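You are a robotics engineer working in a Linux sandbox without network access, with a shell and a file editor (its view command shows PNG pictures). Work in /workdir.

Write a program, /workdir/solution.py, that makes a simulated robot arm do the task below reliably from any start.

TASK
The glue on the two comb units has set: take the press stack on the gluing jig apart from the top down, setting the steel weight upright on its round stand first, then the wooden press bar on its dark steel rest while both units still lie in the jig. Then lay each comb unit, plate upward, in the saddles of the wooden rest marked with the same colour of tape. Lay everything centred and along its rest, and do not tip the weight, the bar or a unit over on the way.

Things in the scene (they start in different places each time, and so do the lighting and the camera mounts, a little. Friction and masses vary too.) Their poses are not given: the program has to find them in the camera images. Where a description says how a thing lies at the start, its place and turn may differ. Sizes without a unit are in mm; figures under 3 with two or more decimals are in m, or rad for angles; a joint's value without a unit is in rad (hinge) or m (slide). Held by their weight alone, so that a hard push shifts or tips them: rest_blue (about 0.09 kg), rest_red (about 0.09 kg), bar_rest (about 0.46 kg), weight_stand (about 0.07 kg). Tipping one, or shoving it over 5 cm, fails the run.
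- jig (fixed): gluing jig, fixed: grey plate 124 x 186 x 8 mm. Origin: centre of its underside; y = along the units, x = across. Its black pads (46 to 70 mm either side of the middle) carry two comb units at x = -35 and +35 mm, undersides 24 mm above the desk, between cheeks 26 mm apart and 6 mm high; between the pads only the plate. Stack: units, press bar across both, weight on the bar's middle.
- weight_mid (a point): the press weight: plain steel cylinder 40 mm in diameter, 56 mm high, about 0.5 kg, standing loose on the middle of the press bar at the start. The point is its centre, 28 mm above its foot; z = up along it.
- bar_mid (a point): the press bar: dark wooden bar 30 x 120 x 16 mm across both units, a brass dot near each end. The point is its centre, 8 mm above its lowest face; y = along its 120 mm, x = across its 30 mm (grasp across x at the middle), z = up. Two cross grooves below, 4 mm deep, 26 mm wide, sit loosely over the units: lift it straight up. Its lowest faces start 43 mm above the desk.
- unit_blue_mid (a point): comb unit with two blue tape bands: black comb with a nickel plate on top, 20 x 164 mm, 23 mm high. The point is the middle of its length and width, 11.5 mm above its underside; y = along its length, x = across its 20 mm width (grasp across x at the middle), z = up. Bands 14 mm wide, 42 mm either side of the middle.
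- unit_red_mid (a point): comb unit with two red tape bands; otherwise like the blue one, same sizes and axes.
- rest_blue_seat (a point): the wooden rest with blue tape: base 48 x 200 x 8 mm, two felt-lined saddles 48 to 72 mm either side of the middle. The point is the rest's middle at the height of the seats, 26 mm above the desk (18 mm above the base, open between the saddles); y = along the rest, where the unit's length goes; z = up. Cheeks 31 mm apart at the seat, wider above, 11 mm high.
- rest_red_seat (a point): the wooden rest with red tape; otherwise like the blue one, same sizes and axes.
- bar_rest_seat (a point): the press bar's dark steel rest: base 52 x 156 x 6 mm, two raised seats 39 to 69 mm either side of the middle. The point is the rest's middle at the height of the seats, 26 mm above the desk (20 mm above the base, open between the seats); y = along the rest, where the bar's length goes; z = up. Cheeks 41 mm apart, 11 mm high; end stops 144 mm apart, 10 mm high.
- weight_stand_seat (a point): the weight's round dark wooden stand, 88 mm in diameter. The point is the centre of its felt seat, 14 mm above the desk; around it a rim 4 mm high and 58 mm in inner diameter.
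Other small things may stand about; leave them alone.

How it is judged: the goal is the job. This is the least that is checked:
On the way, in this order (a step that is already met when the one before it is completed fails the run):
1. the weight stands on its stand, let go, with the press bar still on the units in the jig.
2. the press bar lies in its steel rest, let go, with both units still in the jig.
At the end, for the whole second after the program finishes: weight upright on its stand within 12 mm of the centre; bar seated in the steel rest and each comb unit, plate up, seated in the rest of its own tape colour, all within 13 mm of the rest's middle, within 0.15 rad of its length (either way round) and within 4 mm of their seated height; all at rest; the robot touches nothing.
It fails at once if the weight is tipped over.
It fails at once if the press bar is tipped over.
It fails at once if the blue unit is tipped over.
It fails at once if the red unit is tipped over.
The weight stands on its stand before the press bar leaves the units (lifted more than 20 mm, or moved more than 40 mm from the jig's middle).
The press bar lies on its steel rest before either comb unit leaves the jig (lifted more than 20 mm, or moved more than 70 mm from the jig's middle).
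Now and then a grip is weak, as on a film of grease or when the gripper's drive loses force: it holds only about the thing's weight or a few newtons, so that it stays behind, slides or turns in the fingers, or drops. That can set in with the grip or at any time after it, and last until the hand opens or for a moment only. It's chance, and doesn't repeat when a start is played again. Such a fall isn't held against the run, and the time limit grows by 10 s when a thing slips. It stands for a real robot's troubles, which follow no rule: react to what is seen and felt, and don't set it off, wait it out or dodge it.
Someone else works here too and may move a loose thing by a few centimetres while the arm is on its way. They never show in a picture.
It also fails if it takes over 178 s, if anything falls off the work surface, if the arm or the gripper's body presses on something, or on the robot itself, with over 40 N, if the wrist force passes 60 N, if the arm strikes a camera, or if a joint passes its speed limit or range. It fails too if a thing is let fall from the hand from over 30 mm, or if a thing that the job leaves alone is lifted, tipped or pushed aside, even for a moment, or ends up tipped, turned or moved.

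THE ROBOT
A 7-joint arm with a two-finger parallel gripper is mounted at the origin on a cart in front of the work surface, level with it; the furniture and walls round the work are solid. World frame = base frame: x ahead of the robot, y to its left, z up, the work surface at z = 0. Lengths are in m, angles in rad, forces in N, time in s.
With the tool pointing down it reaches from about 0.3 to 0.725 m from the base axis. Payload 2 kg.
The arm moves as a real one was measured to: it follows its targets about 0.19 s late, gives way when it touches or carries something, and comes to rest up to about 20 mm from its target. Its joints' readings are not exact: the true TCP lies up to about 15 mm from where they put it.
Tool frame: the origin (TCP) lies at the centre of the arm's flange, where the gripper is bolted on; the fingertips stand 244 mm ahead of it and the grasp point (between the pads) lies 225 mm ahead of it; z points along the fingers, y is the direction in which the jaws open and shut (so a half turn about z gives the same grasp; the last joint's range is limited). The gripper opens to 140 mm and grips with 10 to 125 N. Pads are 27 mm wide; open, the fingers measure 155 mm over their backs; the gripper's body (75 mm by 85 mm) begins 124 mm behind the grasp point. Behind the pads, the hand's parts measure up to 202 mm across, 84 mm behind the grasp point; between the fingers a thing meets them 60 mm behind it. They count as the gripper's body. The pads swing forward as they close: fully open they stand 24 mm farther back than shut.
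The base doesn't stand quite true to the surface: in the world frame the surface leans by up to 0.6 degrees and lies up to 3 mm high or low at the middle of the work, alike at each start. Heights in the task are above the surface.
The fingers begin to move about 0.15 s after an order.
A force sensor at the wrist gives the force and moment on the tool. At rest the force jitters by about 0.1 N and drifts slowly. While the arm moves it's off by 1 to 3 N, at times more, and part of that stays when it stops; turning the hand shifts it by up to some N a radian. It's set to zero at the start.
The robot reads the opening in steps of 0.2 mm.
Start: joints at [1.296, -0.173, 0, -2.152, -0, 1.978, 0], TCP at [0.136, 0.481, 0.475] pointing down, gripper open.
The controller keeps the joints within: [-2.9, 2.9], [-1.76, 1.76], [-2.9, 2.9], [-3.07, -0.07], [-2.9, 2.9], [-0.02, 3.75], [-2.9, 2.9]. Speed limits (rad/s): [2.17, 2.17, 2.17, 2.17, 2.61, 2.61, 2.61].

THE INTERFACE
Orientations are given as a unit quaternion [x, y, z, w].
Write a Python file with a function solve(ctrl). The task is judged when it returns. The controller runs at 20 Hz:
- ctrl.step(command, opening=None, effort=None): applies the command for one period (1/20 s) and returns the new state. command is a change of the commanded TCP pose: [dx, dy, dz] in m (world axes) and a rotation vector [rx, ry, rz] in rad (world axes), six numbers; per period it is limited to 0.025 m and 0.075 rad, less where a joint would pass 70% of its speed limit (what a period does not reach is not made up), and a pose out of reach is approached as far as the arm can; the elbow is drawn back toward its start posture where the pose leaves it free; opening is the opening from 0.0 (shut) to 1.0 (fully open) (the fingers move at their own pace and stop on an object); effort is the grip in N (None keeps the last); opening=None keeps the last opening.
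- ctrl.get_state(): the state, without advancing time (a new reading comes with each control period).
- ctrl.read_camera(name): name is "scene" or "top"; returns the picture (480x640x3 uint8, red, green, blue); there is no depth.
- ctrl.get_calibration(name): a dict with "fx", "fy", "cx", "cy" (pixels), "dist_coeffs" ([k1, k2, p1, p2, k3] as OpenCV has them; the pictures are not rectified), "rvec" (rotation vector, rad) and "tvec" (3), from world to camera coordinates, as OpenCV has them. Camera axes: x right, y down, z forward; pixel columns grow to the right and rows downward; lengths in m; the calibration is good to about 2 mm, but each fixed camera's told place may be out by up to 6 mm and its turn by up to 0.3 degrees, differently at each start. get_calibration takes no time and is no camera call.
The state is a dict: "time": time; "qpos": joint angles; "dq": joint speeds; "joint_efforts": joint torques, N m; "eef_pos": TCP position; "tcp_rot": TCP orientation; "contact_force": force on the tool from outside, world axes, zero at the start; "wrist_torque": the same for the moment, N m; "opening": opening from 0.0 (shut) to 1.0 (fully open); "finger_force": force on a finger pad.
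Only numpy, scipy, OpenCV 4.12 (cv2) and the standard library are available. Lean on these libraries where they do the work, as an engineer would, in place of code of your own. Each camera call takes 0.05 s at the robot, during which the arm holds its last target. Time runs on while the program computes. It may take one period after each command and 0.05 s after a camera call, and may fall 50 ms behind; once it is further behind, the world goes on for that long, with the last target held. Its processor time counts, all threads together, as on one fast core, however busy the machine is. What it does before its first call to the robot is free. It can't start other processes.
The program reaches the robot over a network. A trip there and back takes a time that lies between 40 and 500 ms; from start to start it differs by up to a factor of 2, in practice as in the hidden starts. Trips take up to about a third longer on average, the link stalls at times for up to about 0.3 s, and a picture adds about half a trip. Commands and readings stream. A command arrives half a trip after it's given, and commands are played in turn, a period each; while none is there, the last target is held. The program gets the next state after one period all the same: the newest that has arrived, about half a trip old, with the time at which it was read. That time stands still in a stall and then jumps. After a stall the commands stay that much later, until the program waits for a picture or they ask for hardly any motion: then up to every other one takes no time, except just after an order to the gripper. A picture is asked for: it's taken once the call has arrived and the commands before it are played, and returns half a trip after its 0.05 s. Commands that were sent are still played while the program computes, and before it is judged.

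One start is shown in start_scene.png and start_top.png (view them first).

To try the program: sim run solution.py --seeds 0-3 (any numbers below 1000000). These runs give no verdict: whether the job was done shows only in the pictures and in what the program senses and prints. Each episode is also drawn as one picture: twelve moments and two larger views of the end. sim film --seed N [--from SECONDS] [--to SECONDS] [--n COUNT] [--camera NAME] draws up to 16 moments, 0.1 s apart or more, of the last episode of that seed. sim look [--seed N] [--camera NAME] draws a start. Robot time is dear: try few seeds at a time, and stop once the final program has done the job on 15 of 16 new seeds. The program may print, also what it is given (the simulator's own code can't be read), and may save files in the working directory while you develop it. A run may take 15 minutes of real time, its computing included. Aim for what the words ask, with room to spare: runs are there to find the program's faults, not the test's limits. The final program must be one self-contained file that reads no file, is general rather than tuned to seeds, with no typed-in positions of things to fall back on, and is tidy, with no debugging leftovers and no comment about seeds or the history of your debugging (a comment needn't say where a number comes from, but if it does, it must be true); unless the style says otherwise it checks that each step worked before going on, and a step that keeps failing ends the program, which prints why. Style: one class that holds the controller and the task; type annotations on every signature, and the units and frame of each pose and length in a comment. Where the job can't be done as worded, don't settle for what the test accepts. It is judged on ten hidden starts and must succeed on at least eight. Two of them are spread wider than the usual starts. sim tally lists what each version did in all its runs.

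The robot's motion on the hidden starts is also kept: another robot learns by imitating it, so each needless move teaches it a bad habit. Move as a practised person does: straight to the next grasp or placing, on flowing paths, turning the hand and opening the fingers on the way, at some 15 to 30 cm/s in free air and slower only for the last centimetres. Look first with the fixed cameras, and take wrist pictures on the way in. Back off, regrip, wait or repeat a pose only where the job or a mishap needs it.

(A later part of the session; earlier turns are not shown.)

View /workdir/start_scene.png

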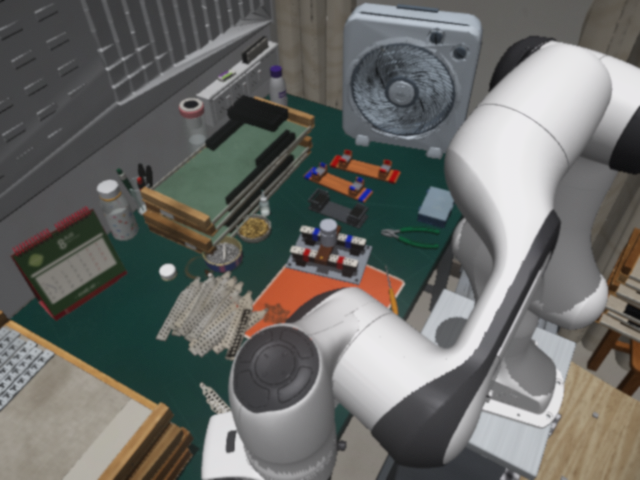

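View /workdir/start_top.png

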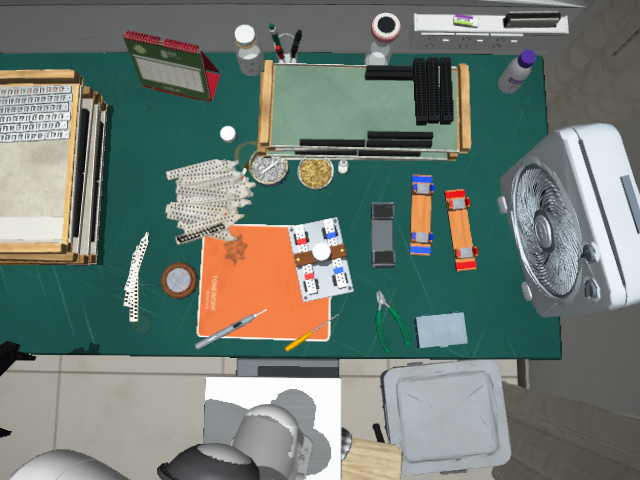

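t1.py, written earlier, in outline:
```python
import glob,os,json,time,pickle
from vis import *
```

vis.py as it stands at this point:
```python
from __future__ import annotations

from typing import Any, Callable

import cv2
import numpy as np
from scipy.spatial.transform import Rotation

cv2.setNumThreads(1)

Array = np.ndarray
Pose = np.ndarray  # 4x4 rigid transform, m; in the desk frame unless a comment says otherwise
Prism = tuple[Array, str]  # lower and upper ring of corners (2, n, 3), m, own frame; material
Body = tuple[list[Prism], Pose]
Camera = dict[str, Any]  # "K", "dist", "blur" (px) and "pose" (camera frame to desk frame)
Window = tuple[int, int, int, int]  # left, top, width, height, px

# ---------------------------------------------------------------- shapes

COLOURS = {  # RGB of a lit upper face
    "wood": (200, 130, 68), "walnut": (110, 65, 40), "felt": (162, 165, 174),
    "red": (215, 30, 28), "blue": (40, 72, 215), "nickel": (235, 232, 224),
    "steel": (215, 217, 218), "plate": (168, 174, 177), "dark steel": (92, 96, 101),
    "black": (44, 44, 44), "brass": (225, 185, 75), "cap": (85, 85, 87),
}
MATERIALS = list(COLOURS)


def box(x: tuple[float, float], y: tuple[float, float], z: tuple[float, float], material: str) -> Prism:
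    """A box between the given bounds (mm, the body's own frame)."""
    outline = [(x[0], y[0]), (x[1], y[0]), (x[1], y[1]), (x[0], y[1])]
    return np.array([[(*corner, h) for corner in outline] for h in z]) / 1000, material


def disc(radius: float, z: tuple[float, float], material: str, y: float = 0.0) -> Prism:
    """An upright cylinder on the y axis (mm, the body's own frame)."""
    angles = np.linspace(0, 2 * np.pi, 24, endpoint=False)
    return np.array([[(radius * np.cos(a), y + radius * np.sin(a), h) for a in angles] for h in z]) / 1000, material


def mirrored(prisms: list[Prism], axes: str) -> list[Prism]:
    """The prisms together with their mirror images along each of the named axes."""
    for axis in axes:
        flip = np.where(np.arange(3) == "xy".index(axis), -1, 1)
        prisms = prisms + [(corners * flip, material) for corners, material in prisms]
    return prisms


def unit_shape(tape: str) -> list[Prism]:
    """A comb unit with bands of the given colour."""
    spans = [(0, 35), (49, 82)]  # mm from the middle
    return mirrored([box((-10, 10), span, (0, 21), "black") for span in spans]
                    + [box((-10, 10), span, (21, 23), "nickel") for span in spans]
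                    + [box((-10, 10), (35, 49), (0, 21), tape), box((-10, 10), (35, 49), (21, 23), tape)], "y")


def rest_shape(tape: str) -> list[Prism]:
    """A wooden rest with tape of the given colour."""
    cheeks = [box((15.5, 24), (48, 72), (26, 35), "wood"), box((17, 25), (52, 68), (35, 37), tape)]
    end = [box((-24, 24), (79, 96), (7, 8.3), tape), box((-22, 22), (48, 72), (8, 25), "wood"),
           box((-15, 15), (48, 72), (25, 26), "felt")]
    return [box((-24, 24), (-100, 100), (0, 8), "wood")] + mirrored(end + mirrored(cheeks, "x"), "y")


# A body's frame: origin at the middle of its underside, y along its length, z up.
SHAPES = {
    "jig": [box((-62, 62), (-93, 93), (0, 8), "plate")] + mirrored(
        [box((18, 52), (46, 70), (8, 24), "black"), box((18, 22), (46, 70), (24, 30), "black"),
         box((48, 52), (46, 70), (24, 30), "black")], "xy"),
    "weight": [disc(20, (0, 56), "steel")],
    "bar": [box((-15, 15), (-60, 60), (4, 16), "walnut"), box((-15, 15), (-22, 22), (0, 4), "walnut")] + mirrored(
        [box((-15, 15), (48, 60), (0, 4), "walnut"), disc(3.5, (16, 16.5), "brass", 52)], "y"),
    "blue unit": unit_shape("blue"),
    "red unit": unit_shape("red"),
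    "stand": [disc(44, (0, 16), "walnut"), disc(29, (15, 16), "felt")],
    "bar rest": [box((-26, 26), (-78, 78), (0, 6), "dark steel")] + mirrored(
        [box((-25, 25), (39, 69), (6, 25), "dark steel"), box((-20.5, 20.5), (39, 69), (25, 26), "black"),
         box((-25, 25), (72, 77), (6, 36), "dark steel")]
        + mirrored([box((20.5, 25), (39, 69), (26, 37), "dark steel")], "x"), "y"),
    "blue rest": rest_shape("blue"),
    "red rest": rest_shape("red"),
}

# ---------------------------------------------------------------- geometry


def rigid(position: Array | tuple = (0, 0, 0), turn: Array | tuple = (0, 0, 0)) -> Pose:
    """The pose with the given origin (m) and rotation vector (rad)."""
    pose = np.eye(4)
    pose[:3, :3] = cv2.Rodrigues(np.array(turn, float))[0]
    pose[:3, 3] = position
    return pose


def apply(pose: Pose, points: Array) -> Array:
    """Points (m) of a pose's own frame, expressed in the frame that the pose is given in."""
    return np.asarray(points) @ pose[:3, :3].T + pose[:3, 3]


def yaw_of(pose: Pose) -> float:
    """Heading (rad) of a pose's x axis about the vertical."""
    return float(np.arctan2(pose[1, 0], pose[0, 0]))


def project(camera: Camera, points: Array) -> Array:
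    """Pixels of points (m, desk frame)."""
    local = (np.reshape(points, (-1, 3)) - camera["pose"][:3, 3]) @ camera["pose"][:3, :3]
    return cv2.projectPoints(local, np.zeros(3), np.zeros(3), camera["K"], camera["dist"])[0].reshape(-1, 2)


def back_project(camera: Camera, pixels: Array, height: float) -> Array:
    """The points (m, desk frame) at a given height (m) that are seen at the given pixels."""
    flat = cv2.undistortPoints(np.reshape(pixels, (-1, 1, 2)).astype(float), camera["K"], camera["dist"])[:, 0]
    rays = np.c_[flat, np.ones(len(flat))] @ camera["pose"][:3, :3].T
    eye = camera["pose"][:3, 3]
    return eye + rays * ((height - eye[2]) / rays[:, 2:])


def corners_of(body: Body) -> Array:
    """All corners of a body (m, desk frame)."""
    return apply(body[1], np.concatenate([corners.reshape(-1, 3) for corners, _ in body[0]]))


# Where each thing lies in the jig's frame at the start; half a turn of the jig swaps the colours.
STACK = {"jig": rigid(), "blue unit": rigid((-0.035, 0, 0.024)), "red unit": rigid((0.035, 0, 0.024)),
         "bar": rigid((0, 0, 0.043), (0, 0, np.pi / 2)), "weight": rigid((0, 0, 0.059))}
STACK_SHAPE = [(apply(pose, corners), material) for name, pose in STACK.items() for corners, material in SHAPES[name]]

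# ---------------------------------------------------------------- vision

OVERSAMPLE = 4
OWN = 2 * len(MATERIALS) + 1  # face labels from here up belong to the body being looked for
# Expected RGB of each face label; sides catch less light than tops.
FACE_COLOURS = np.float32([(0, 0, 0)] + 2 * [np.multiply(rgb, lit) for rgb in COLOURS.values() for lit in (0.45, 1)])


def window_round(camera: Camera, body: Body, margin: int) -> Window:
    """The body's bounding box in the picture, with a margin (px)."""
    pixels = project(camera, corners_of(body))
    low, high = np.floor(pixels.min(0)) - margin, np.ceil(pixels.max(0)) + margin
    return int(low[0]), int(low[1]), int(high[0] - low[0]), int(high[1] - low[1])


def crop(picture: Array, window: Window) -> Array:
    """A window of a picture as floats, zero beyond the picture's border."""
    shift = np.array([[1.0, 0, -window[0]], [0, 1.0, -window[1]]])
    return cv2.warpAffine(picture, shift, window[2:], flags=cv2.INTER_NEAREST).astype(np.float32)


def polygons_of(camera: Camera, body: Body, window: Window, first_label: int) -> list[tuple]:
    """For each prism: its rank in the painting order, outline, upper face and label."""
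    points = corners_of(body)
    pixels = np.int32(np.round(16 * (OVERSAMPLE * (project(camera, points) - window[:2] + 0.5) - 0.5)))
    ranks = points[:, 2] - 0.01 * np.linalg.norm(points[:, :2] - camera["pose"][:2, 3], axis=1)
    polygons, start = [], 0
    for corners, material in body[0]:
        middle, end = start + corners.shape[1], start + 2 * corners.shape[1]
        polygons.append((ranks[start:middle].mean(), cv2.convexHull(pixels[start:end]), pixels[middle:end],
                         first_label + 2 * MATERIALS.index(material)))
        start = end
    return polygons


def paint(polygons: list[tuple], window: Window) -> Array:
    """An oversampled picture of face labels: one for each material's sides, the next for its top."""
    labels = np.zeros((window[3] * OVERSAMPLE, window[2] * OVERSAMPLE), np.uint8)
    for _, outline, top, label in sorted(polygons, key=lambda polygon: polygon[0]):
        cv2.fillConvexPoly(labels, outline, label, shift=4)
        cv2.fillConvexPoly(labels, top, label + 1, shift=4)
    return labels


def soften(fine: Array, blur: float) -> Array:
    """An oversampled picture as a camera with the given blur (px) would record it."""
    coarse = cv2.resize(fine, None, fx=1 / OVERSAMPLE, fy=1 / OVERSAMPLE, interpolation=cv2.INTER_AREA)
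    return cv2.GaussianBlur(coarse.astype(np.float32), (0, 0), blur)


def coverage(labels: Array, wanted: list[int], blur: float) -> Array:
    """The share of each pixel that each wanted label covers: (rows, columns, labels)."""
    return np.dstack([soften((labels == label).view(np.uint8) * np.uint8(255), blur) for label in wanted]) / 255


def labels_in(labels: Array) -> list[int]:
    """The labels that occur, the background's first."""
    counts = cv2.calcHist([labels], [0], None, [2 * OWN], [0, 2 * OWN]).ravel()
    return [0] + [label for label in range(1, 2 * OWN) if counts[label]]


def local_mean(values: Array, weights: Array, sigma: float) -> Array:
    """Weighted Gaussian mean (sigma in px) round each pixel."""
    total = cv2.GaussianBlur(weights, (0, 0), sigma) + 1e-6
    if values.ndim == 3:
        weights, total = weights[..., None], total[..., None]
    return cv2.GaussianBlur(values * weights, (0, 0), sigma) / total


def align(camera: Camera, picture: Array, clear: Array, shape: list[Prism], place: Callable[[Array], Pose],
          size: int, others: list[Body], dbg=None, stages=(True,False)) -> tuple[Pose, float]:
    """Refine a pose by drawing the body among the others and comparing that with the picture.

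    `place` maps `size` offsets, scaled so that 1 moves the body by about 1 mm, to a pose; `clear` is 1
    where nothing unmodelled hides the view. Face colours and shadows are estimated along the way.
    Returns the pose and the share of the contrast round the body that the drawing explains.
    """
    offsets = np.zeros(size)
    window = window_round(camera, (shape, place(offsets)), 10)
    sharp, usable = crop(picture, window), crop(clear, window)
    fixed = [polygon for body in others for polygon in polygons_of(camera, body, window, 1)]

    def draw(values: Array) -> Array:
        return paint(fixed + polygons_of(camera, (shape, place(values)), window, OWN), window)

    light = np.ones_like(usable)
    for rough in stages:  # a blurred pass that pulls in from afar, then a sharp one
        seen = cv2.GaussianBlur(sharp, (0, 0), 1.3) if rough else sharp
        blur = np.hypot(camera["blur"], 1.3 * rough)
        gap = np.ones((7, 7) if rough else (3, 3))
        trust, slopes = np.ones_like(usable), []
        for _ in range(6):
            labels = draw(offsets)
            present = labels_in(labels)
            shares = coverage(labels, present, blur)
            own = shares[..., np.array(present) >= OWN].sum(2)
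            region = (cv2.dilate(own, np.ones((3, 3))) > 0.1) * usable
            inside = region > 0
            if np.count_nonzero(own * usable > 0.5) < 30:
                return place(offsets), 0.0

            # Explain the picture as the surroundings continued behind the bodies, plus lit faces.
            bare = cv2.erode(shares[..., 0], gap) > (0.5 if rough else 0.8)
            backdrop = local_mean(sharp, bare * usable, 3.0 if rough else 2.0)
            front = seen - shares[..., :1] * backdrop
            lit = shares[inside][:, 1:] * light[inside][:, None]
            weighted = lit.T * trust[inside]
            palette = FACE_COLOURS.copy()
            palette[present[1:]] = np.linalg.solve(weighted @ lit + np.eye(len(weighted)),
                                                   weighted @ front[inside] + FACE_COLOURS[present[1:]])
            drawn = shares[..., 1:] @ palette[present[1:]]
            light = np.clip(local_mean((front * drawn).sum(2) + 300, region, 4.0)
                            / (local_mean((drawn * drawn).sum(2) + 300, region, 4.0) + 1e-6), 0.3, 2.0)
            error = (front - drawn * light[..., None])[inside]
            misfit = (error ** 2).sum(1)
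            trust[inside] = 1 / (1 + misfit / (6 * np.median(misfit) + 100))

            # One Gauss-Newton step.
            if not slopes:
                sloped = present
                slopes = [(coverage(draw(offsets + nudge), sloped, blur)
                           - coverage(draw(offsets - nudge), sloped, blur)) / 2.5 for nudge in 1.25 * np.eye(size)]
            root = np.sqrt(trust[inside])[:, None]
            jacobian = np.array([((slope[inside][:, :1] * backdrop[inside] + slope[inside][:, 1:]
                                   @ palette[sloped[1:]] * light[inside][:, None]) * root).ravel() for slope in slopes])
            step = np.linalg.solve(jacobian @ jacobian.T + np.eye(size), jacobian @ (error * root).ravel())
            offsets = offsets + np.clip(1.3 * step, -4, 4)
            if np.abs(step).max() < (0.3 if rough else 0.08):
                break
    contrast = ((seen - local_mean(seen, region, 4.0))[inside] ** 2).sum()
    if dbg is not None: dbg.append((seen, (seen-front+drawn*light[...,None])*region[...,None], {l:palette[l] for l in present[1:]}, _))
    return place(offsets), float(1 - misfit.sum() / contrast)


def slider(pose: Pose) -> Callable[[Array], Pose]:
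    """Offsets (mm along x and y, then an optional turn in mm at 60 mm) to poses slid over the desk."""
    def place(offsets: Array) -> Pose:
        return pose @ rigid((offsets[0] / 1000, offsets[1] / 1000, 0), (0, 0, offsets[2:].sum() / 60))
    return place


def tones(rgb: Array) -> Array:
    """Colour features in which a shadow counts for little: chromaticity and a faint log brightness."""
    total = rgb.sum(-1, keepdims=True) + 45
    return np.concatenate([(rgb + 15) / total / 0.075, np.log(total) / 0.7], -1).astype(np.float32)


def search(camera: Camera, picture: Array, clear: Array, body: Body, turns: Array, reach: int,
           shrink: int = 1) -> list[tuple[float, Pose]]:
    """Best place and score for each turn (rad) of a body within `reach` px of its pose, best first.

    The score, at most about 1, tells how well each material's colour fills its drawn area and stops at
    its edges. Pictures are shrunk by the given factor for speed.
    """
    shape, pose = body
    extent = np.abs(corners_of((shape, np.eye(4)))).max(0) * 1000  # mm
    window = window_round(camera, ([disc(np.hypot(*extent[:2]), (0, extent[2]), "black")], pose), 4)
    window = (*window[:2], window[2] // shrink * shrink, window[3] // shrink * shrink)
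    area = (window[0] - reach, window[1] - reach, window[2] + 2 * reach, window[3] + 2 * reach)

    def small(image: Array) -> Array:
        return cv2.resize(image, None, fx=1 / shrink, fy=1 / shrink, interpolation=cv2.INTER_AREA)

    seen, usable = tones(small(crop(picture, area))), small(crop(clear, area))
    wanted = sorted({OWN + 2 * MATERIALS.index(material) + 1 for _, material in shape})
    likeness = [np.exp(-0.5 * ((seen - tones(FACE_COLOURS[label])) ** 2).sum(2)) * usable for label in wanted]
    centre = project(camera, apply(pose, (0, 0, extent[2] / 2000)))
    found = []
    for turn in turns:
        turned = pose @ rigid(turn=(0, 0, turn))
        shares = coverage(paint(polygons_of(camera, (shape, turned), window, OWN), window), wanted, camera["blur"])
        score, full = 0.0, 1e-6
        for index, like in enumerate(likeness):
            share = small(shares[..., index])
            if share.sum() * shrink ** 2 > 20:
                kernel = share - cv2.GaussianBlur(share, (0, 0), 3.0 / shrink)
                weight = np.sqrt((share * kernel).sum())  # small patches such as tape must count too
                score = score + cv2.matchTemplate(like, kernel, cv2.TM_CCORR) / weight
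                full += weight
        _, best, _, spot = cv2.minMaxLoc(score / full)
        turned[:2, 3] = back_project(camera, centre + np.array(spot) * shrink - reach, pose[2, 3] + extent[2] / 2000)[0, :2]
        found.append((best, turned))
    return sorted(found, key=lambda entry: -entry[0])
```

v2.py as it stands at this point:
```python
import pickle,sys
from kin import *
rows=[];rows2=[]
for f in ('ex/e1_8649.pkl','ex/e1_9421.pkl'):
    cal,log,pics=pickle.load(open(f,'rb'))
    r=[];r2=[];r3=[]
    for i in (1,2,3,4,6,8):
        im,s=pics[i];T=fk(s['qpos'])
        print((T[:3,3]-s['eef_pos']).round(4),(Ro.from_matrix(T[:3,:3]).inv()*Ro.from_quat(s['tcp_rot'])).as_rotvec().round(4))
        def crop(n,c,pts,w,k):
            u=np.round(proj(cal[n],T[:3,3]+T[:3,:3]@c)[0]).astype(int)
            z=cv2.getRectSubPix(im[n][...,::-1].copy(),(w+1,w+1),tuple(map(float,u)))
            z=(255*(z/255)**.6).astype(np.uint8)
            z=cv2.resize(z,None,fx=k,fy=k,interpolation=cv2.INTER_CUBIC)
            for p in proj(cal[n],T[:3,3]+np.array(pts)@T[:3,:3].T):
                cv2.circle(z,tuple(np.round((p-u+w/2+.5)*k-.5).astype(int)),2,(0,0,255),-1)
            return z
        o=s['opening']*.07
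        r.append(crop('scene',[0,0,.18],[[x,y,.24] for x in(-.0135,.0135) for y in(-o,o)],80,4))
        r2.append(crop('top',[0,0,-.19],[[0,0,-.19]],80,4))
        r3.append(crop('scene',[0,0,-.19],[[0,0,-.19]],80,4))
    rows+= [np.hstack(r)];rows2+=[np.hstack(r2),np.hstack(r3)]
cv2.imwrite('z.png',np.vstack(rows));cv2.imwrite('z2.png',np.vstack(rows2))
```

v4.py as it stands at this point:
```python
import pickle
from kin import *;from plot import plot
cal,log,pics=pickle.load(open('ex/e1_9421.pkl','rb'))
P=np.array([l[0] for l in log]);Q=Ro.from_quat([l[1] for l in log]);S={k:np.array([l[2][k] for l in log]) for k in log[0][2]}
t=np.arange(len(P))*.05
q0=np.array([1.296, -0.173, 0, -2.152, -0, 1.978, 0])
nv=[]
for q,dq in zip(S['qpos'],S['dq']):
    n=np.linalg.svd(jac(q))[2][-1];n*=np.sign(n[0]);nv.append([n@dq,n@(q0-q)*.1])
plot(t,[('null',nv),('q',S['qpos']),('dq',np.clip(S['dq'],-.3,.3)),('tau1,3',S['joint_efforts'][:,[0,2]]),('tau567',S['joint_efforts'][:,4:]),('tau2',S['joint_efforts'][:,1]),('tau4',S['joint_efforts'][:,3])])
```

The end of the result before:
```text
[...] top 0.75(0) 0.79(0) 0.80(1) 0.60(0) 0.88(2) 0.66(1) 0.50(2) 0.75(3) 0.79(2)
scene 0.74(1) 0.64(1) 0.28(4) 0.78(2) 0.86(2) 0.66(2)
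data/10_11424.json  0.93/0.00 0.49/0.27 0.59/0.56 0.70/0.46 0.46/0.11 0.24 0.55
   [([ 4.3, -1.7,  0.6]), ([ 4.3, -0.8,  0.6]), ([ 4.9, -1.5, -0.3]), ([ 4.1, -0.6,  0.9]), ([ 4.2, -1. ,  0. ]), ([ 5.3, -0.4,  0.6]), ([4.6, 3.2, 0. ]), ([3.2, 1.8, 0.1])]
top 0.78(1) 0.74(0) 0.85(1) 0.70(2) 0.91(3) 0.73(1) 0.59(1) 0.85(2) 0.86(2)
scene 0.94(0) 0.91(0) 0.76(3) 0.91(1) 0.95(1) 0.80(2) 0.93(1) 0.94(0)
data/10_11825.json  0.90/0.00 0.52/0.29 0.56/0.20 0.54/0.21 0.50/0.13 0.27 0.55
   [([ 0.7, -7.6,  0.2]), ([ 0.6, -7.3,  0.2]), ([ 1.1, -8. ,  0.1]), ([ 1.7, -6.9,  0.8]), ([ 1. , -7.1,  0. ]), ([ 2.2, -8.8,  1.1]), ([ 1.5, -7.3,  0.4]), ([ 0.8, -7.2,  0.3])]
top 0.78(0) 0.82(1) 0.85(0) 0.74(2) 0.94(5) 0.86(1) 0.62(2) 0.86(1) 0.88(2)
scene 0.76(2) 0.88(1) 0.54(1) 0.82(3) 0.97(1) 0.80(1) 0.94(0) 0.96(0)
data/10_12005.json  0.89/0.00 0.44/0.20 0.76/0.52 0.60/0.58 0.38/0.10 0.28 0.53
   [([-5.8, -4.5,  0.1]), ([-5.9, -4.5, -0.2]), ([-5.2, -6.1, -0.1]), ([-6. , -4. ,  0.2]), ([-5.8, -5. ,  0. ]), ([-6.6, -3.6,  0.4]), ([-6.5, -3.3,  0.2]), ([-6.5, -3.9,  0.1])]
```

```bash
cd /workdir; python3 - <<'E'
s=open('vis.py').read()
s=s.replace("score, full = 0.0, 1e-6","scores = []")
a=s.index("                weight = np.sqrt(");b=s.index("        turned[:2, 3]")
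s=s[:a]+'''                scores.append(cv2.matchTemplate(like, kernel, cv2.TM_CCORR) / (share * kernel).sum())
        _, best, _, spot = cv2.minMaxLoc(np.prod(np.maximum(scores, 0.02), axis=0))
        best **= 1 / len(scores)
'''+s[b:]
open('vis.py','w').write(s)
E
cat > geo.py <<'E'
import sys,pickle,json
from vis import *
from t1 import mk
data=[]
for f,res in pickle.load(open('t1.pkl','rb')):
    c=json.load(open(f));data.append(({n:mk(c[n],n) for n in c},{n:cv2.imread(f[:-5]+f'_{n}.png')[...,::-1].copy() for n in c},res))
data=[data[i] for i in (0,1,3,5,6,7,12,13)]
clear=np.ones((480,640),np.uint8)
def rest(p,tape):
    cheeks=[box((15.5,p['c1']),(48,72),(26,p['cz']),'wood'),box((p['t0'],p['t1']),(60-p['tl'],60+p['tl']),(p['tz0'],p['tz']),tape)]
    end=[box((-24,24),(p['e0'],p['e1']),(p['ez0'],8.3),tape),box((-p['sw'],p['sw']),(48,72),(8,25),'wood'),box((-p['fw'],p['fw']),(60-p['fl'],60+p['fl']),(25,26),'felt')]
    return [box((-24,24),(-100,100),(0,8),'wood')]+mirrored(end+mirrored(cheeks,'x'),'y')
def brest(p,_):
    return [box((-26,26),(-78,78),(0,6),'dark steel')]+mirrored([box((-p['sw'],p['sw']),(39,69),(6,25),'dark steel'),box((-p['fw'],p['fw']),(p['f0'],p['f1']),(25,26),'black'),box((-p['ew'],p['ew']),(72,p['e1']),(p['ez'],36),'dark steel')]+mirrored([box((20.5,p['c1']),(p['c0'],p['c2']),(26,37),'dark steel')],'x'),'y')
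def stand(p,_): return [disc(p['r0'],(0,p['h']),'walnut'),disc(p['r1'],(p['h'],p['h2']),'walnut'),disc(p['r'],(17.9,p['fz']),'felt')]
def unit(p,tape):
    spans=[(0,35),(49,82)]
    return mirrored([box((-10,10),s,(0,p['h']),'black') for s in spans]+[box((-10,10),s,(p['h'],23),'nickel') for s in spans]+[box((-p['w'],p['w']),(35,49),(0,21),tape),box((-p['w'],p['w']),(35,49),(21,p['th']),tape)],'y')
jobs={'rest':(rest,['blue rest','red rest'],dict(c1=24,cz=35,t0=17,t1=25,tl=8,tz0=35,tz=37,e0=79,e1=96,ez0=7,sw=22,fw=15,fl=12,bt=5.5,bs=11)),
'brest':(brest,['bar rest'],dict(sw=25,fw=20.5,f0=39,f1=69,ew=25,e1=77,ez=6,c1=25,c0=39,c2=69)),
'stand':(stand,['stand'],dict(r0=44,h=12,r1=42,h2=17,r=29,fz=16)),
'unit':(unit,['red unit','blue unit'],dict(h=21,w=10,th=23,bt=5.5,bs=11))}
fn,names,p=jobs[sys.argv[1]]
def cost(p):
    c=[]
    for cam,im,res in data:
        for cn in cam:
            cam[cn]['blur']=p.get('b'+cn[0],{'t':5.5,'s':11}[cn[0]])/10
            for n in names:
                if n=='stand' and cn=='scene':continue
                P=res[cn];q=align(cam[cn],im[cn],clear,fn(p,n.split()[0]),slider(P[n]),2 if n=='stand' else 3,[(SHAPES[o],P[o]) for o in P if o!=n],None,(False,))[1]
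                c.append(np.log(1-q))
    return np.mean(c)
best=cost(p);print(best)
for st in (2,2,1,1,.5):
    for k in p:
        for sg in (1,-1):
            ok=False
            while True:
                q=dict(p);q[k]+=sg*st;c=cost(q)
                if c<best-.002: best,p,ok=c,q,True
                else: break
            if ok:break
print(sys.argv[1],best,p)
E
export OMP_NUM_THREADS=1 OPENBLAS_NUM_THREADS=1; python3 t1.py | grep "^data"; for j in rest brest stand unit; do python3 geo.py $j & done; wait
```

```text
data/0_80848.json  0.92/0.00 0.44/0.26 0.67/0.18 0.69/0.19 0.63/0.13 0.27 0.59
data/0_80846.json  0.89/0.00 0.43/0.29 0.63/0.16 0.72/0.17 0.50/0.10 0.29 0.59
data/2_97700.json  0.99/0.00 0.48/0.25 0.54/0.14 0.44/0.14 0.52/0.12 0.28 0.64
data/2_97943.json  0.86/0.00 0.46/0.27 0.65/0.18 0.59/0.21 0.31/0.08 0.27 0.56
data/2_97871.json  0.91/0.00 0.45/0.30 0.59/0.17 0.65/0.17 0.31/0.09 0.28 0.61
data/2_97958.json  0.95/0.00 0.45/0.25 0.55/0.17 0.67/0.16 0.43/0.11 0.27 0.61
data/6_3356.json  0.95/0.00 0.43/0.19 0.54/0.17 0.63/0.16 0.29/0.08 0.30 0.56
data/6_4341.json  0.97/0.00 0.50/0.24 0.64/0.14 0.74/0.15 0.47/0.10 0.28 0.57
data/6_5227.json  0.94/0.00 0.52/0.28 0.61/0.13 0.51/0.16 0.42/0.08 0.27 0.54
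data/6_5214.json  0.94/0.00 0.45/0.26 0.66/0.15 0.60/0.14 0.36/0.11 0.27 0.49
data/8_9351.json  0.89/0.00 0.42/0.22 0.60/0.14 0.74/0.16 0.33/0.09 0.27 0.54
data/10_11424.json  0.94/0.00 0.42/0.28 0.52/0.15 0.64/0.14 0.40/0.10 0.29 0.57
data/10_11825.json  0.91/0.00 0.50/0.29 0.52/0.15 0.45/0.17 0.44/0.11 0.28 0.54
data/10_12005.json  0.89/0.00 0.42/0.21 0.74/0.13 0.53/0.16 0.29/0.07 0.28 0.49
-1.8330014375208576
stand -2.039639383501746 {'r0': 43, 'h': 12, 'r1': 42, 'h2': 15, 'r': 28.5, 'fz': 16}
-2.016485502732582
unit -2.037167430843901 {'h': 21, 'w': 10, 'th': 22, 'bt': 5.5, 'bs': 11}
-1.2014115175885687
brest -1.7379979342212086 {'sw': 26, 'fw': 19.5, 'f0': 40, 'f1': 68.5, 'ew': 25, 'e1': 76, 'ez': 25, 'c1': 26.5, 'c0': 44, 'c2': 68}
-2.470033090677668
rest -2.6820325382305867 {'c1': 23.5, 'cz': 34, 't0': 17, 't1': 25, 'tl': 7.5, 'tz0': 31, 'tz': 37, 'e0': 80.5, 'e1': 95.5, 'ez0': 9, 'sw': 23, 'fw': 15, 'fl': 12, 'bt': 6.5, 'bs': 11}
```

```bash
cd /workdir; python3 - <<'E'
s=open('vis.py').read()
a=s.index("    cheeks = [");b=s.index('    return [box((-24, 24), (-100')
s=s[:a]+'''    cheeks = [box((15.5, 23.5), (48, 72), (26, 34), "wood"), box((17, 25), (52.5, 67.5), (31, 37), tape)]
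    end = [box((-24, 24), (80.5, 95.5), (8, 8.3), tape), box((-23, 23), (48, 72), (8, 25), "wood"),
           box((-15, 15), (48, 72), (25, 26), "felt")]
'''+s[b:]
s=s.replace('disc(44, (0, 16), "walnut"), disc(29, (15, 16), "felt")','disc(43.5, (0, 15), "walnut"), disc(28.5, (15, 16), "felt")')
a=s.index('        [box((-25, 25), (39, 69)');b=s.index('    "blue rest": rest')
s=s[:a]+'''        [box((-26, 26), (39, 69), (6, 25), "dark steel"), box((-19.5, 19.5), (40, 68.5), (25, 26), "black"),
         box((-25, 25), (72, 76), (25, 36), "dark steel")]
        + mirrored([box((20.5, 26.5), (44, 68), (26, 37), "dark steel")], "x"), "y"),
'''+s[b:]
s=s.replace('''# Where each thing lies''','''
# The arm's modified Denavit-Hartenberg table: length (m), offset (m) and twist (rad) of each link.
LINKS = [(0, 0.333, 0), (0, 0, -np.pi / 2), (0, 0.316, np.pi / 2), (0.0825, 0, np.pi / 2),
         (-0.0825, 0.384, -np.pi / 2), (0, 0, np.pi / 2), (0.088, 0, np.pi / 2)]


def link_frames(joints: Array) -> Array:
    """Frames of the seven links (m, base frame) at the given joint angles (rad)."""
    frames = [np.eye(4)]
    for (length, offset, twist), angle in zip(LINKS, joints):
        c, s, ct, st = np.cos(angle), np.sin(angle), np.cos(twist), np.sin(twist)
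        frames.append(frames[-1] @ np.array([[c, -s, 0, length], [s * ct, c * ct, -st, -st * offset],
                                             [s * st, c * st, ct, ct * offset], [0, 0, 0, 1]]))
    return np.array(frames[1:])


# Where each thing lies''')
open('vis.py','w').write(s)
E
sed -i "s/'top':.55/'top':.6/" t1.py
cat > t2.py <<'E'
import pickle,sys
from vis import *
from t1 import mk
from scipy.optimize import minimize
np.set_printoptions(precision=1,suppress=True,linewidth=200)
D=[]
for f in ('ex/e1_8649.pkl','ex/e1_9421.pkl'):
    cal,log,pics=pickle.load(open(f,'rb'));cam={n:mk(cal[n],n) for n in cal}
    for i in (0,1,2,3,6,7,8):
        for n in cam:
            if i==0 and n=='top' or i==7 and n=='scene': continue
            D.append((cam[n],n,pics[i][0][n],pics[i][1]))
clear=np.ones((480,640),np.uint8)
def capshape(a,b,h,k): 
    c=disc(1,(-h,0),'cap')[0]*[a,b,1];c[1,:,:2]*=k;return [(c,'cap')]
def cappose(q,x,z,t):
    return link_frames(np.r_[q[:6],0])[-1]@rigid((x,0,-z))@rigid(turn=(np.pi,0,0))@rigid(turn=(0,t,0))
def shifter(cam,pose):
    d=(pose[:3,3]-cam['pose'][:3,3])@cam['pose'][:3,2]
    return lambda o:rigid(cam['pose'][:3,:2]@o/1000)@pose
start=[None]*len(D)
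def run(p,dbg=None,st=(False,)):
    out=[]
    for i,(cam,n,im,s) in enumerate(D):
        P0=cappose(s['qpos'],0,.073,p[2]/100);P=P0.copy()
        if start[i] is None: P=search(cam,im,clear,(capshape(*p[:2],p[3],1-p[4]/100),P),[0],14)[0][1] if 0 else P
        else: P[:3,3]=start[i]
        sh=capshape(*p[:2],p[3],1-p[4]/100)
        for k in range(1 if start[i] is not None else 3):
            P,q=align(cam,im,clear,sh,shifter(cam,P),2,[],dbg if k==0 else None,st)
        if start[i] is None: start[i]=P[:3,3].copy()
        out.append((q,*(project(cam,P[:3,3])-project(cam,P0[:3,3]))[0]))
    return np.array(out)
p=np.array([34,34,8,2,5.])
run(p,None,(True,False))
r=minimize(lambda p:np.log(1-run(p)[:,0]).mean(),p,method='Nelder-Mead',options=dict(maxfev=150,initial_simplex=np.vstack([p,p+np.diag([2,2,6,2,10])])))
print(r.x,r.fun);d=[];o=run(r.x,d)
for x,y in zip(D,o):print(x[1],y*[100,1,1])
pad=lambda a:np.pad(a,((0,120-a.shape[0]),(0,2),(0,0)))
cv2.imwrite('z.png',cv2.resize(np.clip(np.vstack([np.hstack([pad(x[k]) for x in d[:9]]) for k in(0,1)]),0,255)[...,::-1].astype(np.uint8),None,fx=3,fy=3,interpolation=cv2.INTER_CUBIC))
E
export OMP_NUM_THREADS=1 OPENBLAS_NUM_THREADS=1; python3 t2.py
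```

View /workdir/z.png

```text
[35.  35.8 14.9  0.4  4.9] -1.4853081727687707
scene [39.4  3.6  4.6]
top [86.1  0.8 -3.4]
scene [82.8  2.1  4. ]
top [75.8 -0.2 -3.1]
scene [80.3  1.6  3.6]
top [75.1 -0.4 -2.8]
scene [77.4  1.1  3.9]
top [73.4 -1.3 -1.6]
scene [88.7  2.2  3.8]
top [75.6 -2.3 -1.5]
top [70.7  1.  -2.4]
scene [83.2  3.9  2.7]
scene [69.  -2.1  7.2]
top [87.3 -2.3  2.9]
scene [75.5 -2.9  6.2]
top [78.2 -3.7  3.1]
scene [55.9 -4.2  5.4]
top [83.5 -4.3  3.1]
scene [78.5 -4.6  5. ]
top [71.9 -5.1  3.7]
scene [83.6 -3.6  4.8]
top [69.6 -6.8  3.7]
top [72.  -2.   2.7]
scene [81.8 -1.   4.9]
```

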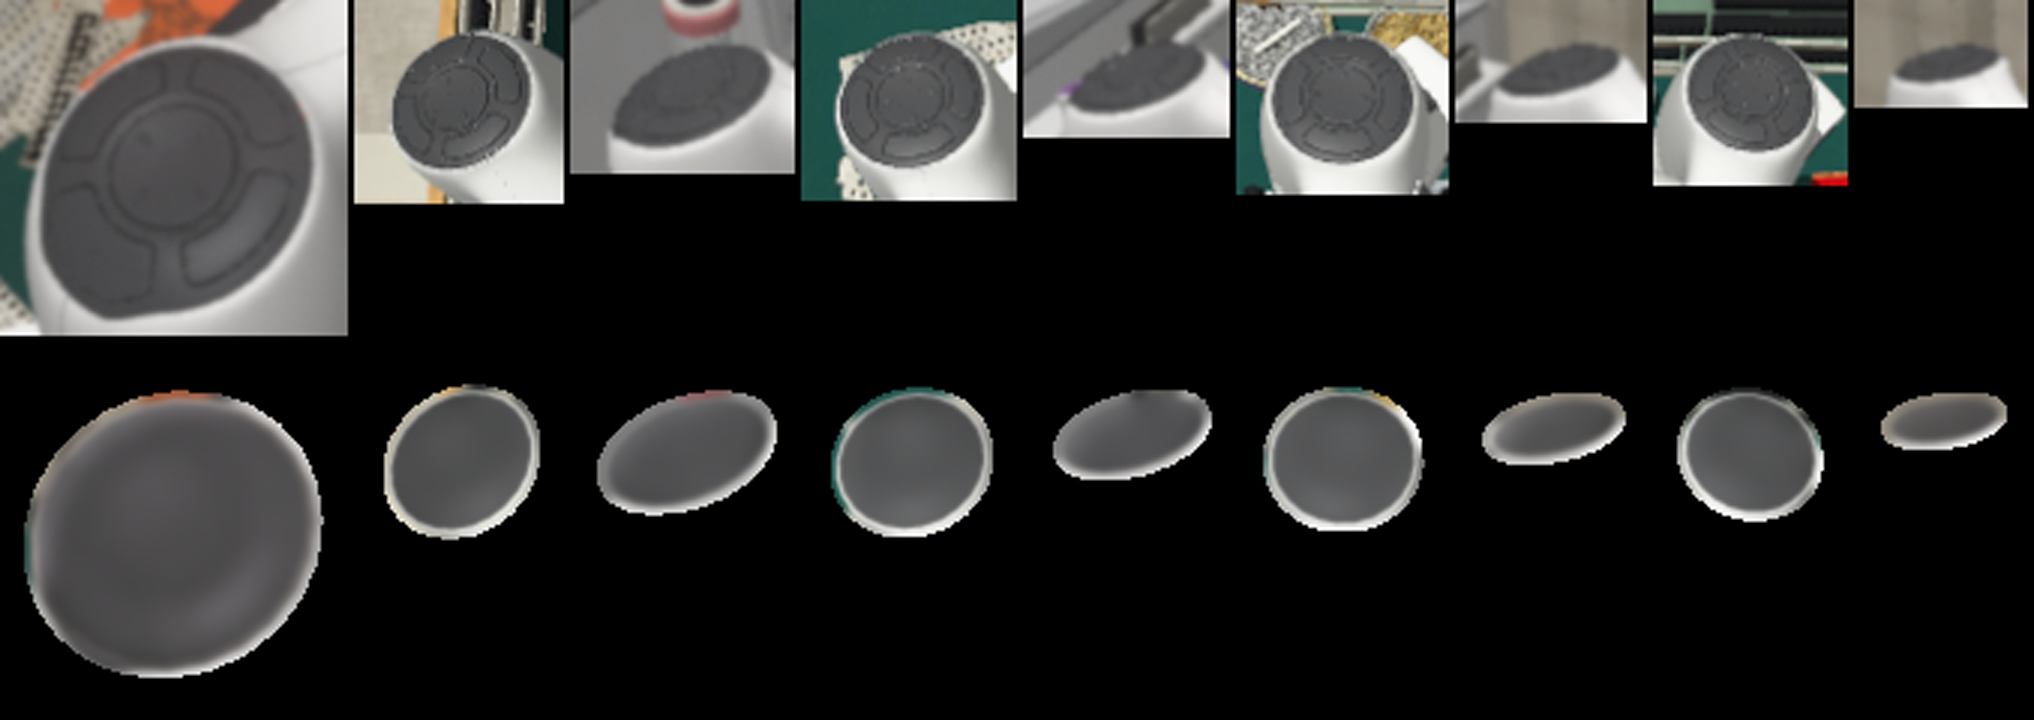

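```bash
cd /workdir; cat > t3.py <<'E'
import pickle,sys
from vis import *
from t1 import mk
np.set_printoptions(precision=1,suppress=True,linewidth=200)
FL=rigid((0,0,.332),(np.pi,0,0))@rigid(turn=(0,0,np.pi/2))
D=[]
for f in ('ex/e1_8649.pkl','ex/e1_9421.pkl'):
    cal,log,pics=pickle.load(open(f,'rb'));cam=mk(cal['scene'],'scene')
    for i in (1,2,3,4,5,6,8): D.append((cam,pics[i][0]['scene'],pics[i][1]))
def loft(a,b): return np.array([a[0][0],b[0][1]]),'black'
def hand(w,p):
    g=w*500;t=-19+100*(1-np.cos(np.arcsin(g/100-.049)))
    B=lambda x0,x1,y,z:box((x0,x1),(-y,y),(z,z),'black')
    return mirrored([box((g,g+p['th']),(-p['pw'],p['pw']),(t,t+65),'black'),
      loft(B(g,g+p['x0'],p['y0'],t+p['z0']),B(g,g+p['x1'],p['y1'],t+p['z1'])),
      loft(B(g+p['i2'],g+p['x2'],p['y2'],t+p['z2']),B(6,p['x3']+g*p['k']/10,p['y3'],150))],'x')
p=dict(th=7.5,pw=13.5,x0=8,y0=13.5,z0=40,x1=36,y1=13.5,z1=75,i2=7,x2=37,y2=17,z2=70,x3=50,k=3,y3=18)
def shifter(cam,pose): return lambda o:rigid(cam['pose'][:3,:2]@o/1000)@pose
start=[None]*len(D)
def run(p,dbg=None,st=(False,)):
    out=[]
    for i,(cam,im,s) in enumerate(D):
        P0=link_frames(s['qpos'])[-1]@FL;P=P0.copy();sh=hand(s['opening']*.14,p)
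        if start[i] is not None:P[:3,3]=start[i]
        else: P[:3,3]+=cam['pose'][:3,:2]@([.008,.008] if i<7 else [0,.003])
        for k in range(1 if start[i] is not None else 3):
            clear=np.zeros((480,640),np.uint8)
            for c,_ in sh[:2]+sh[3:5]: cv2.fillConvexPoly(clear,cv2.convexHull(np.int32(project(cam,apply(P,c.reshape(-1,3)))+.5)),1)
            clear=cv2.dilate(clear,np.ones((13,13))) if i not in M else M[i]
            P,q=align(cam,im,clear,sh,shifter(cam,P),2,[],dbg if k==0 else None,st)
        if start[i] is None: start[i]=P[:3,3].copy();M[i]=clear
        out.append((q,*(project(cam,P[:3,3])-project(cam,P0[:3,3]))[0]))
    return np.array(out)
M={}
run(p,None,(True,False))
cost=lambda p:np.log(1-run(p)[:,0]).mean()
best=cost(p);print(best)
for st in (4,4,2,2,1):
    for k in p:
        if k in('th','pw'):continue
        for sg in (1,-1):
            ok=False
            while True:
                q=dict(p);q[k]+=sg*st;c=cost(q)
                if c<best-.003: best,p,ok=c,q,True
                else: break
            if ok:break
print(best,p);d=[];print(run(p,d)*[100,1,1])
pad=lambda a:np.pad(a,((0,150-a.shape[0]),(0,2),(0,0)))[25:]
cv2.imwrite('z.png',cv2.resize((255*np.clip(np.vstack([np.hstack([pad(x[k]) for x in d[7:]]) for k in(0,1)])/255,0,1)**.6)[...,::-1].astype(np.uint8),None,fx=3.5,fy=3.5,interpolation=cv2.INTER_CUBIC))
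E
export OMP_NUM_THREADS=1 OPENBLAS_NUM_THREADS=1; python3 t3.py
```

View /workdir/z.png

```text
-0.31326219619519635
-0.9816206586206303 {'th': 7.5, 'pw': 13.5, 'x0': 0, 'y0': 1.5, 'z0': 48, 'x1': 31, 'y1': 13.5, 'z1': 77, 'i2': 7, 'x2': 25, 'y2': 13, 'z2': 67, 'x3': 54, 'k': 3, 'y3': 16}
[[ 70.4   5.4   5.1]
 [ 58.5   4.2   5.4]
 [ 76.4   3.3   5. ]
 [ 72.6   3.7   5.5]
 [ 72.1   3.6   5.5]
 [ 69.9   2.5   3.2]
 [-35.4   4.9   2.2]
 [ 64.8   0.7   4.7]
 [ 58.7  -0.3   7. ]
 [ 70.3  -1.4   5.6]
 [ 75.5  -1.3   4.7]
 [ 69.3  -1.3   4.9]
 [ 65.7  -2.3   5.3]
 [ -6.3   0.5   1.5]]
```

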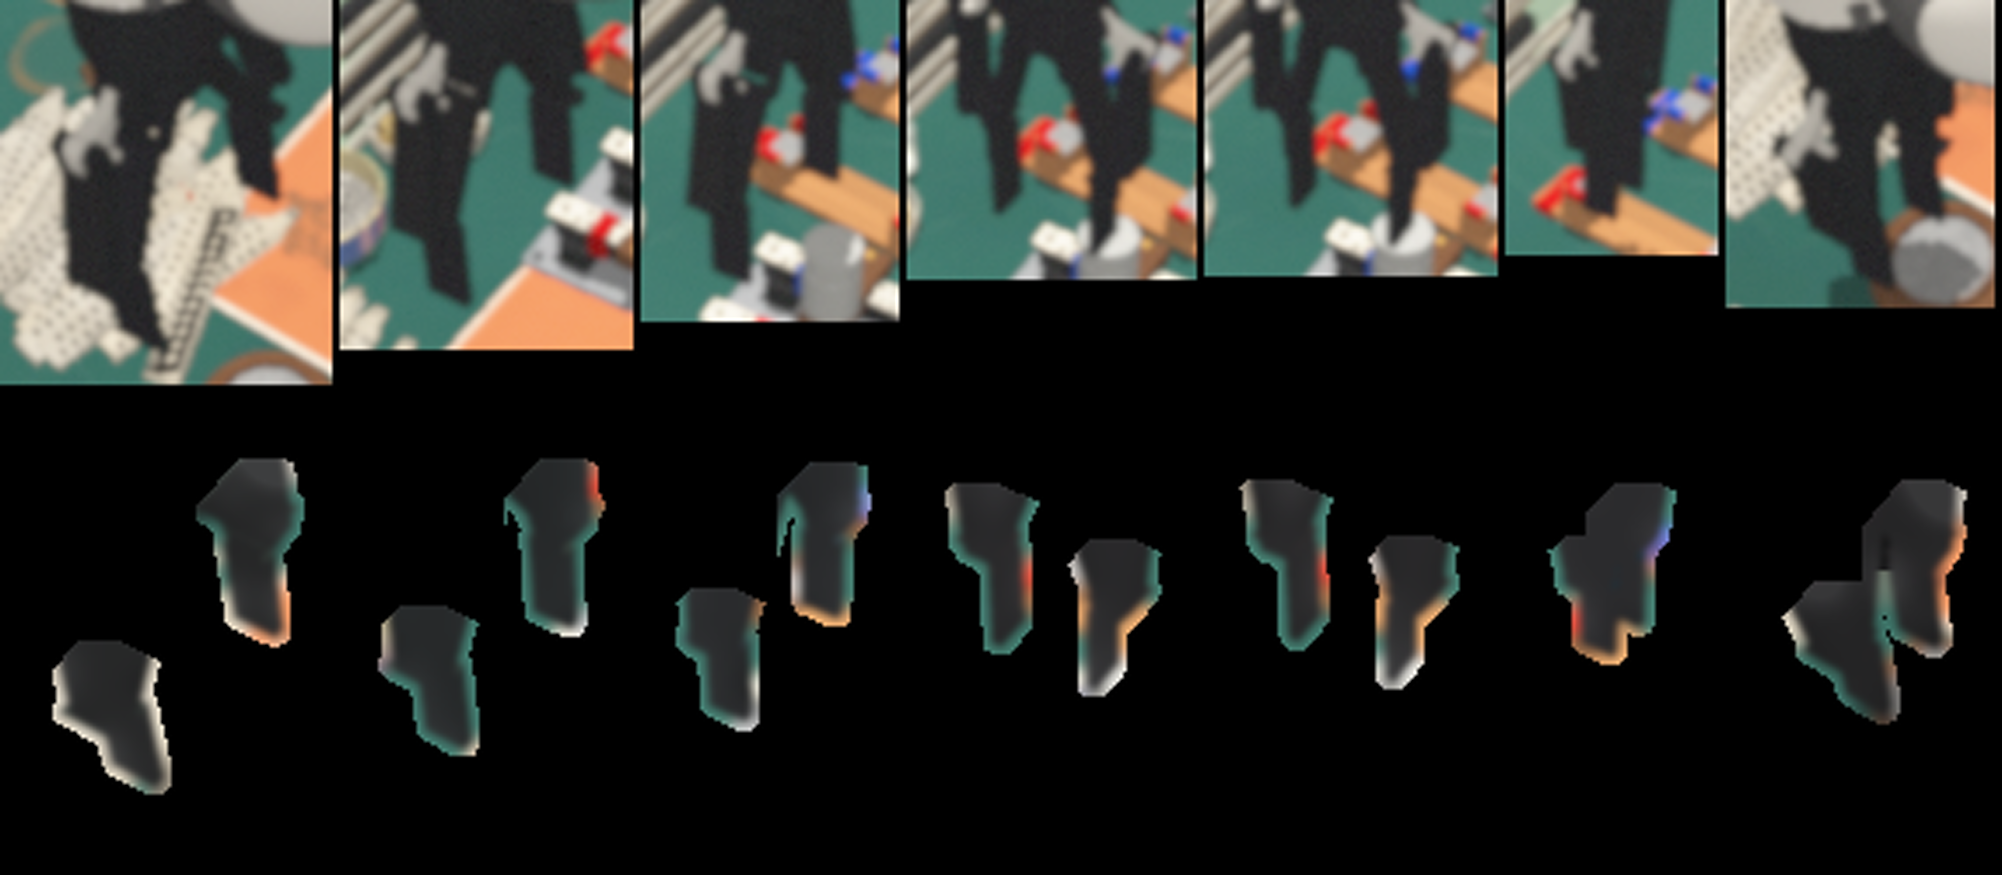

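```bash
cd /workdir; cat >> t3.py <<'E'
o=run(p);pickle.dump([(i//7,D[i][2]['qpos'],project(D[i][0],start[i]*0+(link_frames(D[i][2]['qpos'])[-1]@FL)[:3,3])[0]+o[i,1:]) for i in range(14) if o[i,0]>.5],open('fing.pkl','wb'))
E
cat >> t2.py <<'E'
pickle.dump([(i//12,x[1],x[3]['qpos'],project(x[0],cappose(x[3]['qpos'],0,.073,0)[:3,3])[0]+y[1:]) for i,(x,y) in enumerate(zip(D,o))],open('cap.pkl','wb'))
E
export OMP_NUM_THREADS=1 OPENBLAS_NUM_THREADS=1; python3 t2.py >/dev/null & python3 t3.py >/dev/null & python3 t1.py >/dev/null; wait
cat > ba0.py <<'E'
import pickle,json
from vis import *
from t1 import mk
from scipy.optimize import least_squares
np.set_printoptions(precision=1,suppress=True,linewidth=200)
FL=rigid((0,0,.332),(np.pi,0,0))
cap=pickle.load(open('cap.pkl','rb'));fing=pickle.load(open('fing.pkl','rb'));ob=dict(pickle.load(open('t1.pkl','rb')))
fs=['data/0_80846.json','data/0_80848.json'];cams=[{n:mk(c,n) for n,c in json.load(open(f)).items()} for f in fs]
def res(x,shared,full=False):
    dq=x[:14].reshape(2,7);c=x[14:38].reshape(2,2,6);B=rigid((0,0,x[38]),(x[39],x[40],0));cp=x[41:44]
    if shared:dq=dq[[0,0]]
    C=[{n:dict(cams[s][n],pose=B@cams[s][n]['pose']@rigid(c[s,k,:3],c[s,k,3:])) for k,n in enumerate(('top','scene'))} for s in (0,1)]
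    a=[project(C[s][n],apply(B@link_frames(np.r_[(q+dq[s])[:6],0])[-1],cp+[0,0,-.073]))[0]-u for s,n,q,u in cap]
    b=[project(C[s]['scene'],(B@link_frames(q+dq[s])[-1]@FL)[:3,3])[0]-u for s,q,u in fing]
    o=[]
    for s in (0,1):
        for n in ('blue unit','red unit','weight','blue rest','red rest'):
            k=np.array([[0,0,.02 if 'unit' in n else .01 if 'rest' in n else .05]]);pt=apply(ob[fs[s]]['top'][n],k);ps=apply(ob[fs[s]]['scene'][n],k)
            o.append(project(C[s]['scene'],back_project(C[s]['top'],project(cams[s]['top'],pt),pt[0,2]))[0]-project(cams[s]['scene'],ps)[0])
    if full: return np.array(a).T,np.array(b).T,np.array(o).T
    return np.r_[np.ravel(a)/.4,np.ravel(b)/.5,np.ravel(o)/.25,x[:14]/.008,(c/[.0035,.0035,.0035,.002,.002,.002]).ravel(),x[38:41]/[.004,.006,.006],cp/.01]
for sh in (0,1):
    r=least_squares(res,np.zeros(44),args=(sh,),x_scale=.003,loss='soft_l1',f_scale=2);x=r.x*1e3
    print(sh,r.cost);print(x[:14].reshape(2,7));print(x[14:38].reshape(4,6),x[38:41],x[41:]);[print(v) for v in res(r.x,sh,True)]
    for s in(0,1):
      for _,q,_ in fing[:6:2]: print((rigid((0,0,r.x[38]),(*r.x[39:41],0))@link_frames(q+r.x[7*s*(1-sh):][:7])[-1]@FL-link_frames(q)[-1]@FL)[:3,3]*1e3,end=' ')
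      print()
E
python3 ba0.py
```

```text
0 37.0081415926536
[[ 1.2  6.7  1.9 -7.7  5.7 -3.   0. ]
 [ 3.   7.9  4.6 -9.3  2.9  1.1  0. ]]
[[ 0.5  3.4 -1.1 -1.9  0.4 -1.3]
 [-2.3  1.9  1.7  3.8 -1.3  2.5]
 [ 1.8 -2.7 -3.3  0.3  3.  -3.3]
 [ 2.2  0.3 -2.4  1.4  2.1  2.7]] [-2.  -8.4 -0.7] [-1.2  1.  -2.4]
[[-0.2 -0.1  0.5  0.1  0.3 -0.3  0.6  0.1 -0.4  0.1  0.2 -0.3 -0.2 -0.1  0.   0.1  0.4 -0.3  0.5  0.  -0.1  0.1  0.3 -0.2]
 [ 0.1  0.1  0.  -0.   0.1  0.  -0.4 -0.2 -0.1 -0.2 -0.   0.3  0.1  0.2  0.1 -0.1  0.1 -0.2 -0.1 -0.2 -0.1 -0.3  0.6 -0.3]]
[[ 0.2  0.   0.  -0.4 -0.4  0.1  0.2 -0.1  0.  -0.  -0.1  0.2]
 [-0.2 -0.4  0.1 -0.3 -0.3  2.1  0.4 -1.7 -0.4  0.5  0.4  0. ]]
[[ 0.1  0.  -0.2  0.  -0.1 -0.   0.1  0.4 -0.3 -0.2]
 [-0.1  0.   0.2 -0.1 -0.1  0.1 -0.   0.1 -0.1 -0.1]]
[ -6.3   1.1 -10.6] [-5.7  4.5 -7.8] [-5.6  4.8 -7.9] 
[ -6.6   2.6 -11.6] [-5.1  5.8 -8.6] [-5.1  6.1 -8.8] 
1 38.281464522361674
[[ 1.7  7.4  3.  -9.   6.2 -0.5  0. ]
 [ 0.  -0.  -0.  -0.  -0.   0.   0. ]]
[[-0.5  3.7 -0.5 -1.6  0.4 -3.2]
 [-1.2  3.5  2.1  4.3 -2.8  1.2]
 [ 2.8 -2.9 -3.6  0.   3.1 -1.3]
 [ 0.8 -0.8 -2.3  0.9  3.8  4.3]] [-1.7 -8.3 -0.9] [-1.1  0.5 -2.2]
[[-0.1 -0.1  0.4  0.1  0.2 -0.4  0.5  0.1 -0.4  0.1  0.3 -0.2 -0.4 -0.1  0.1  0.1  0.4 -0.2  0.6  0.  -0.1  0.1  0.2 -0.3]
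 [ 0.1  0.2  0.  -0.   0.1 -0.  -0.3 -0.2  0.  -0.2  0.1  0.3  0.   0.1  0.1 -0.1  0.2 -0.2 -0.1 -0.1 -0.1 -0.2  0.5 -0.3]]
[[ 0.1 -0.   0.  -0.4 -0.4  0.1  0.3 -0.1  0.  -0.1 -0.1  0.2]
 [-0.3 -0.4  0.1 -0.4 -0.3  2.2  0.5 -1.6 -0.3  0.6  0.4 -0. ]]
[[ 0.1  0.  -0.2  0.  -0.  -0.   0.1  0.4 -0.3 -0.2]
 [-0.1  0.   0.2 -0.1 -0.1  0.1  0.   0.1 -0.1 -0.1]]
[ -6.6   1.9 -11. ] [-5.5  5.3 -8.1] [-5.5  5.5 -8.2] 
[ -6.6   1.9 -11. ] [-5.5  5.3 -8.1] [-5.5  5.5 -8.2]
```

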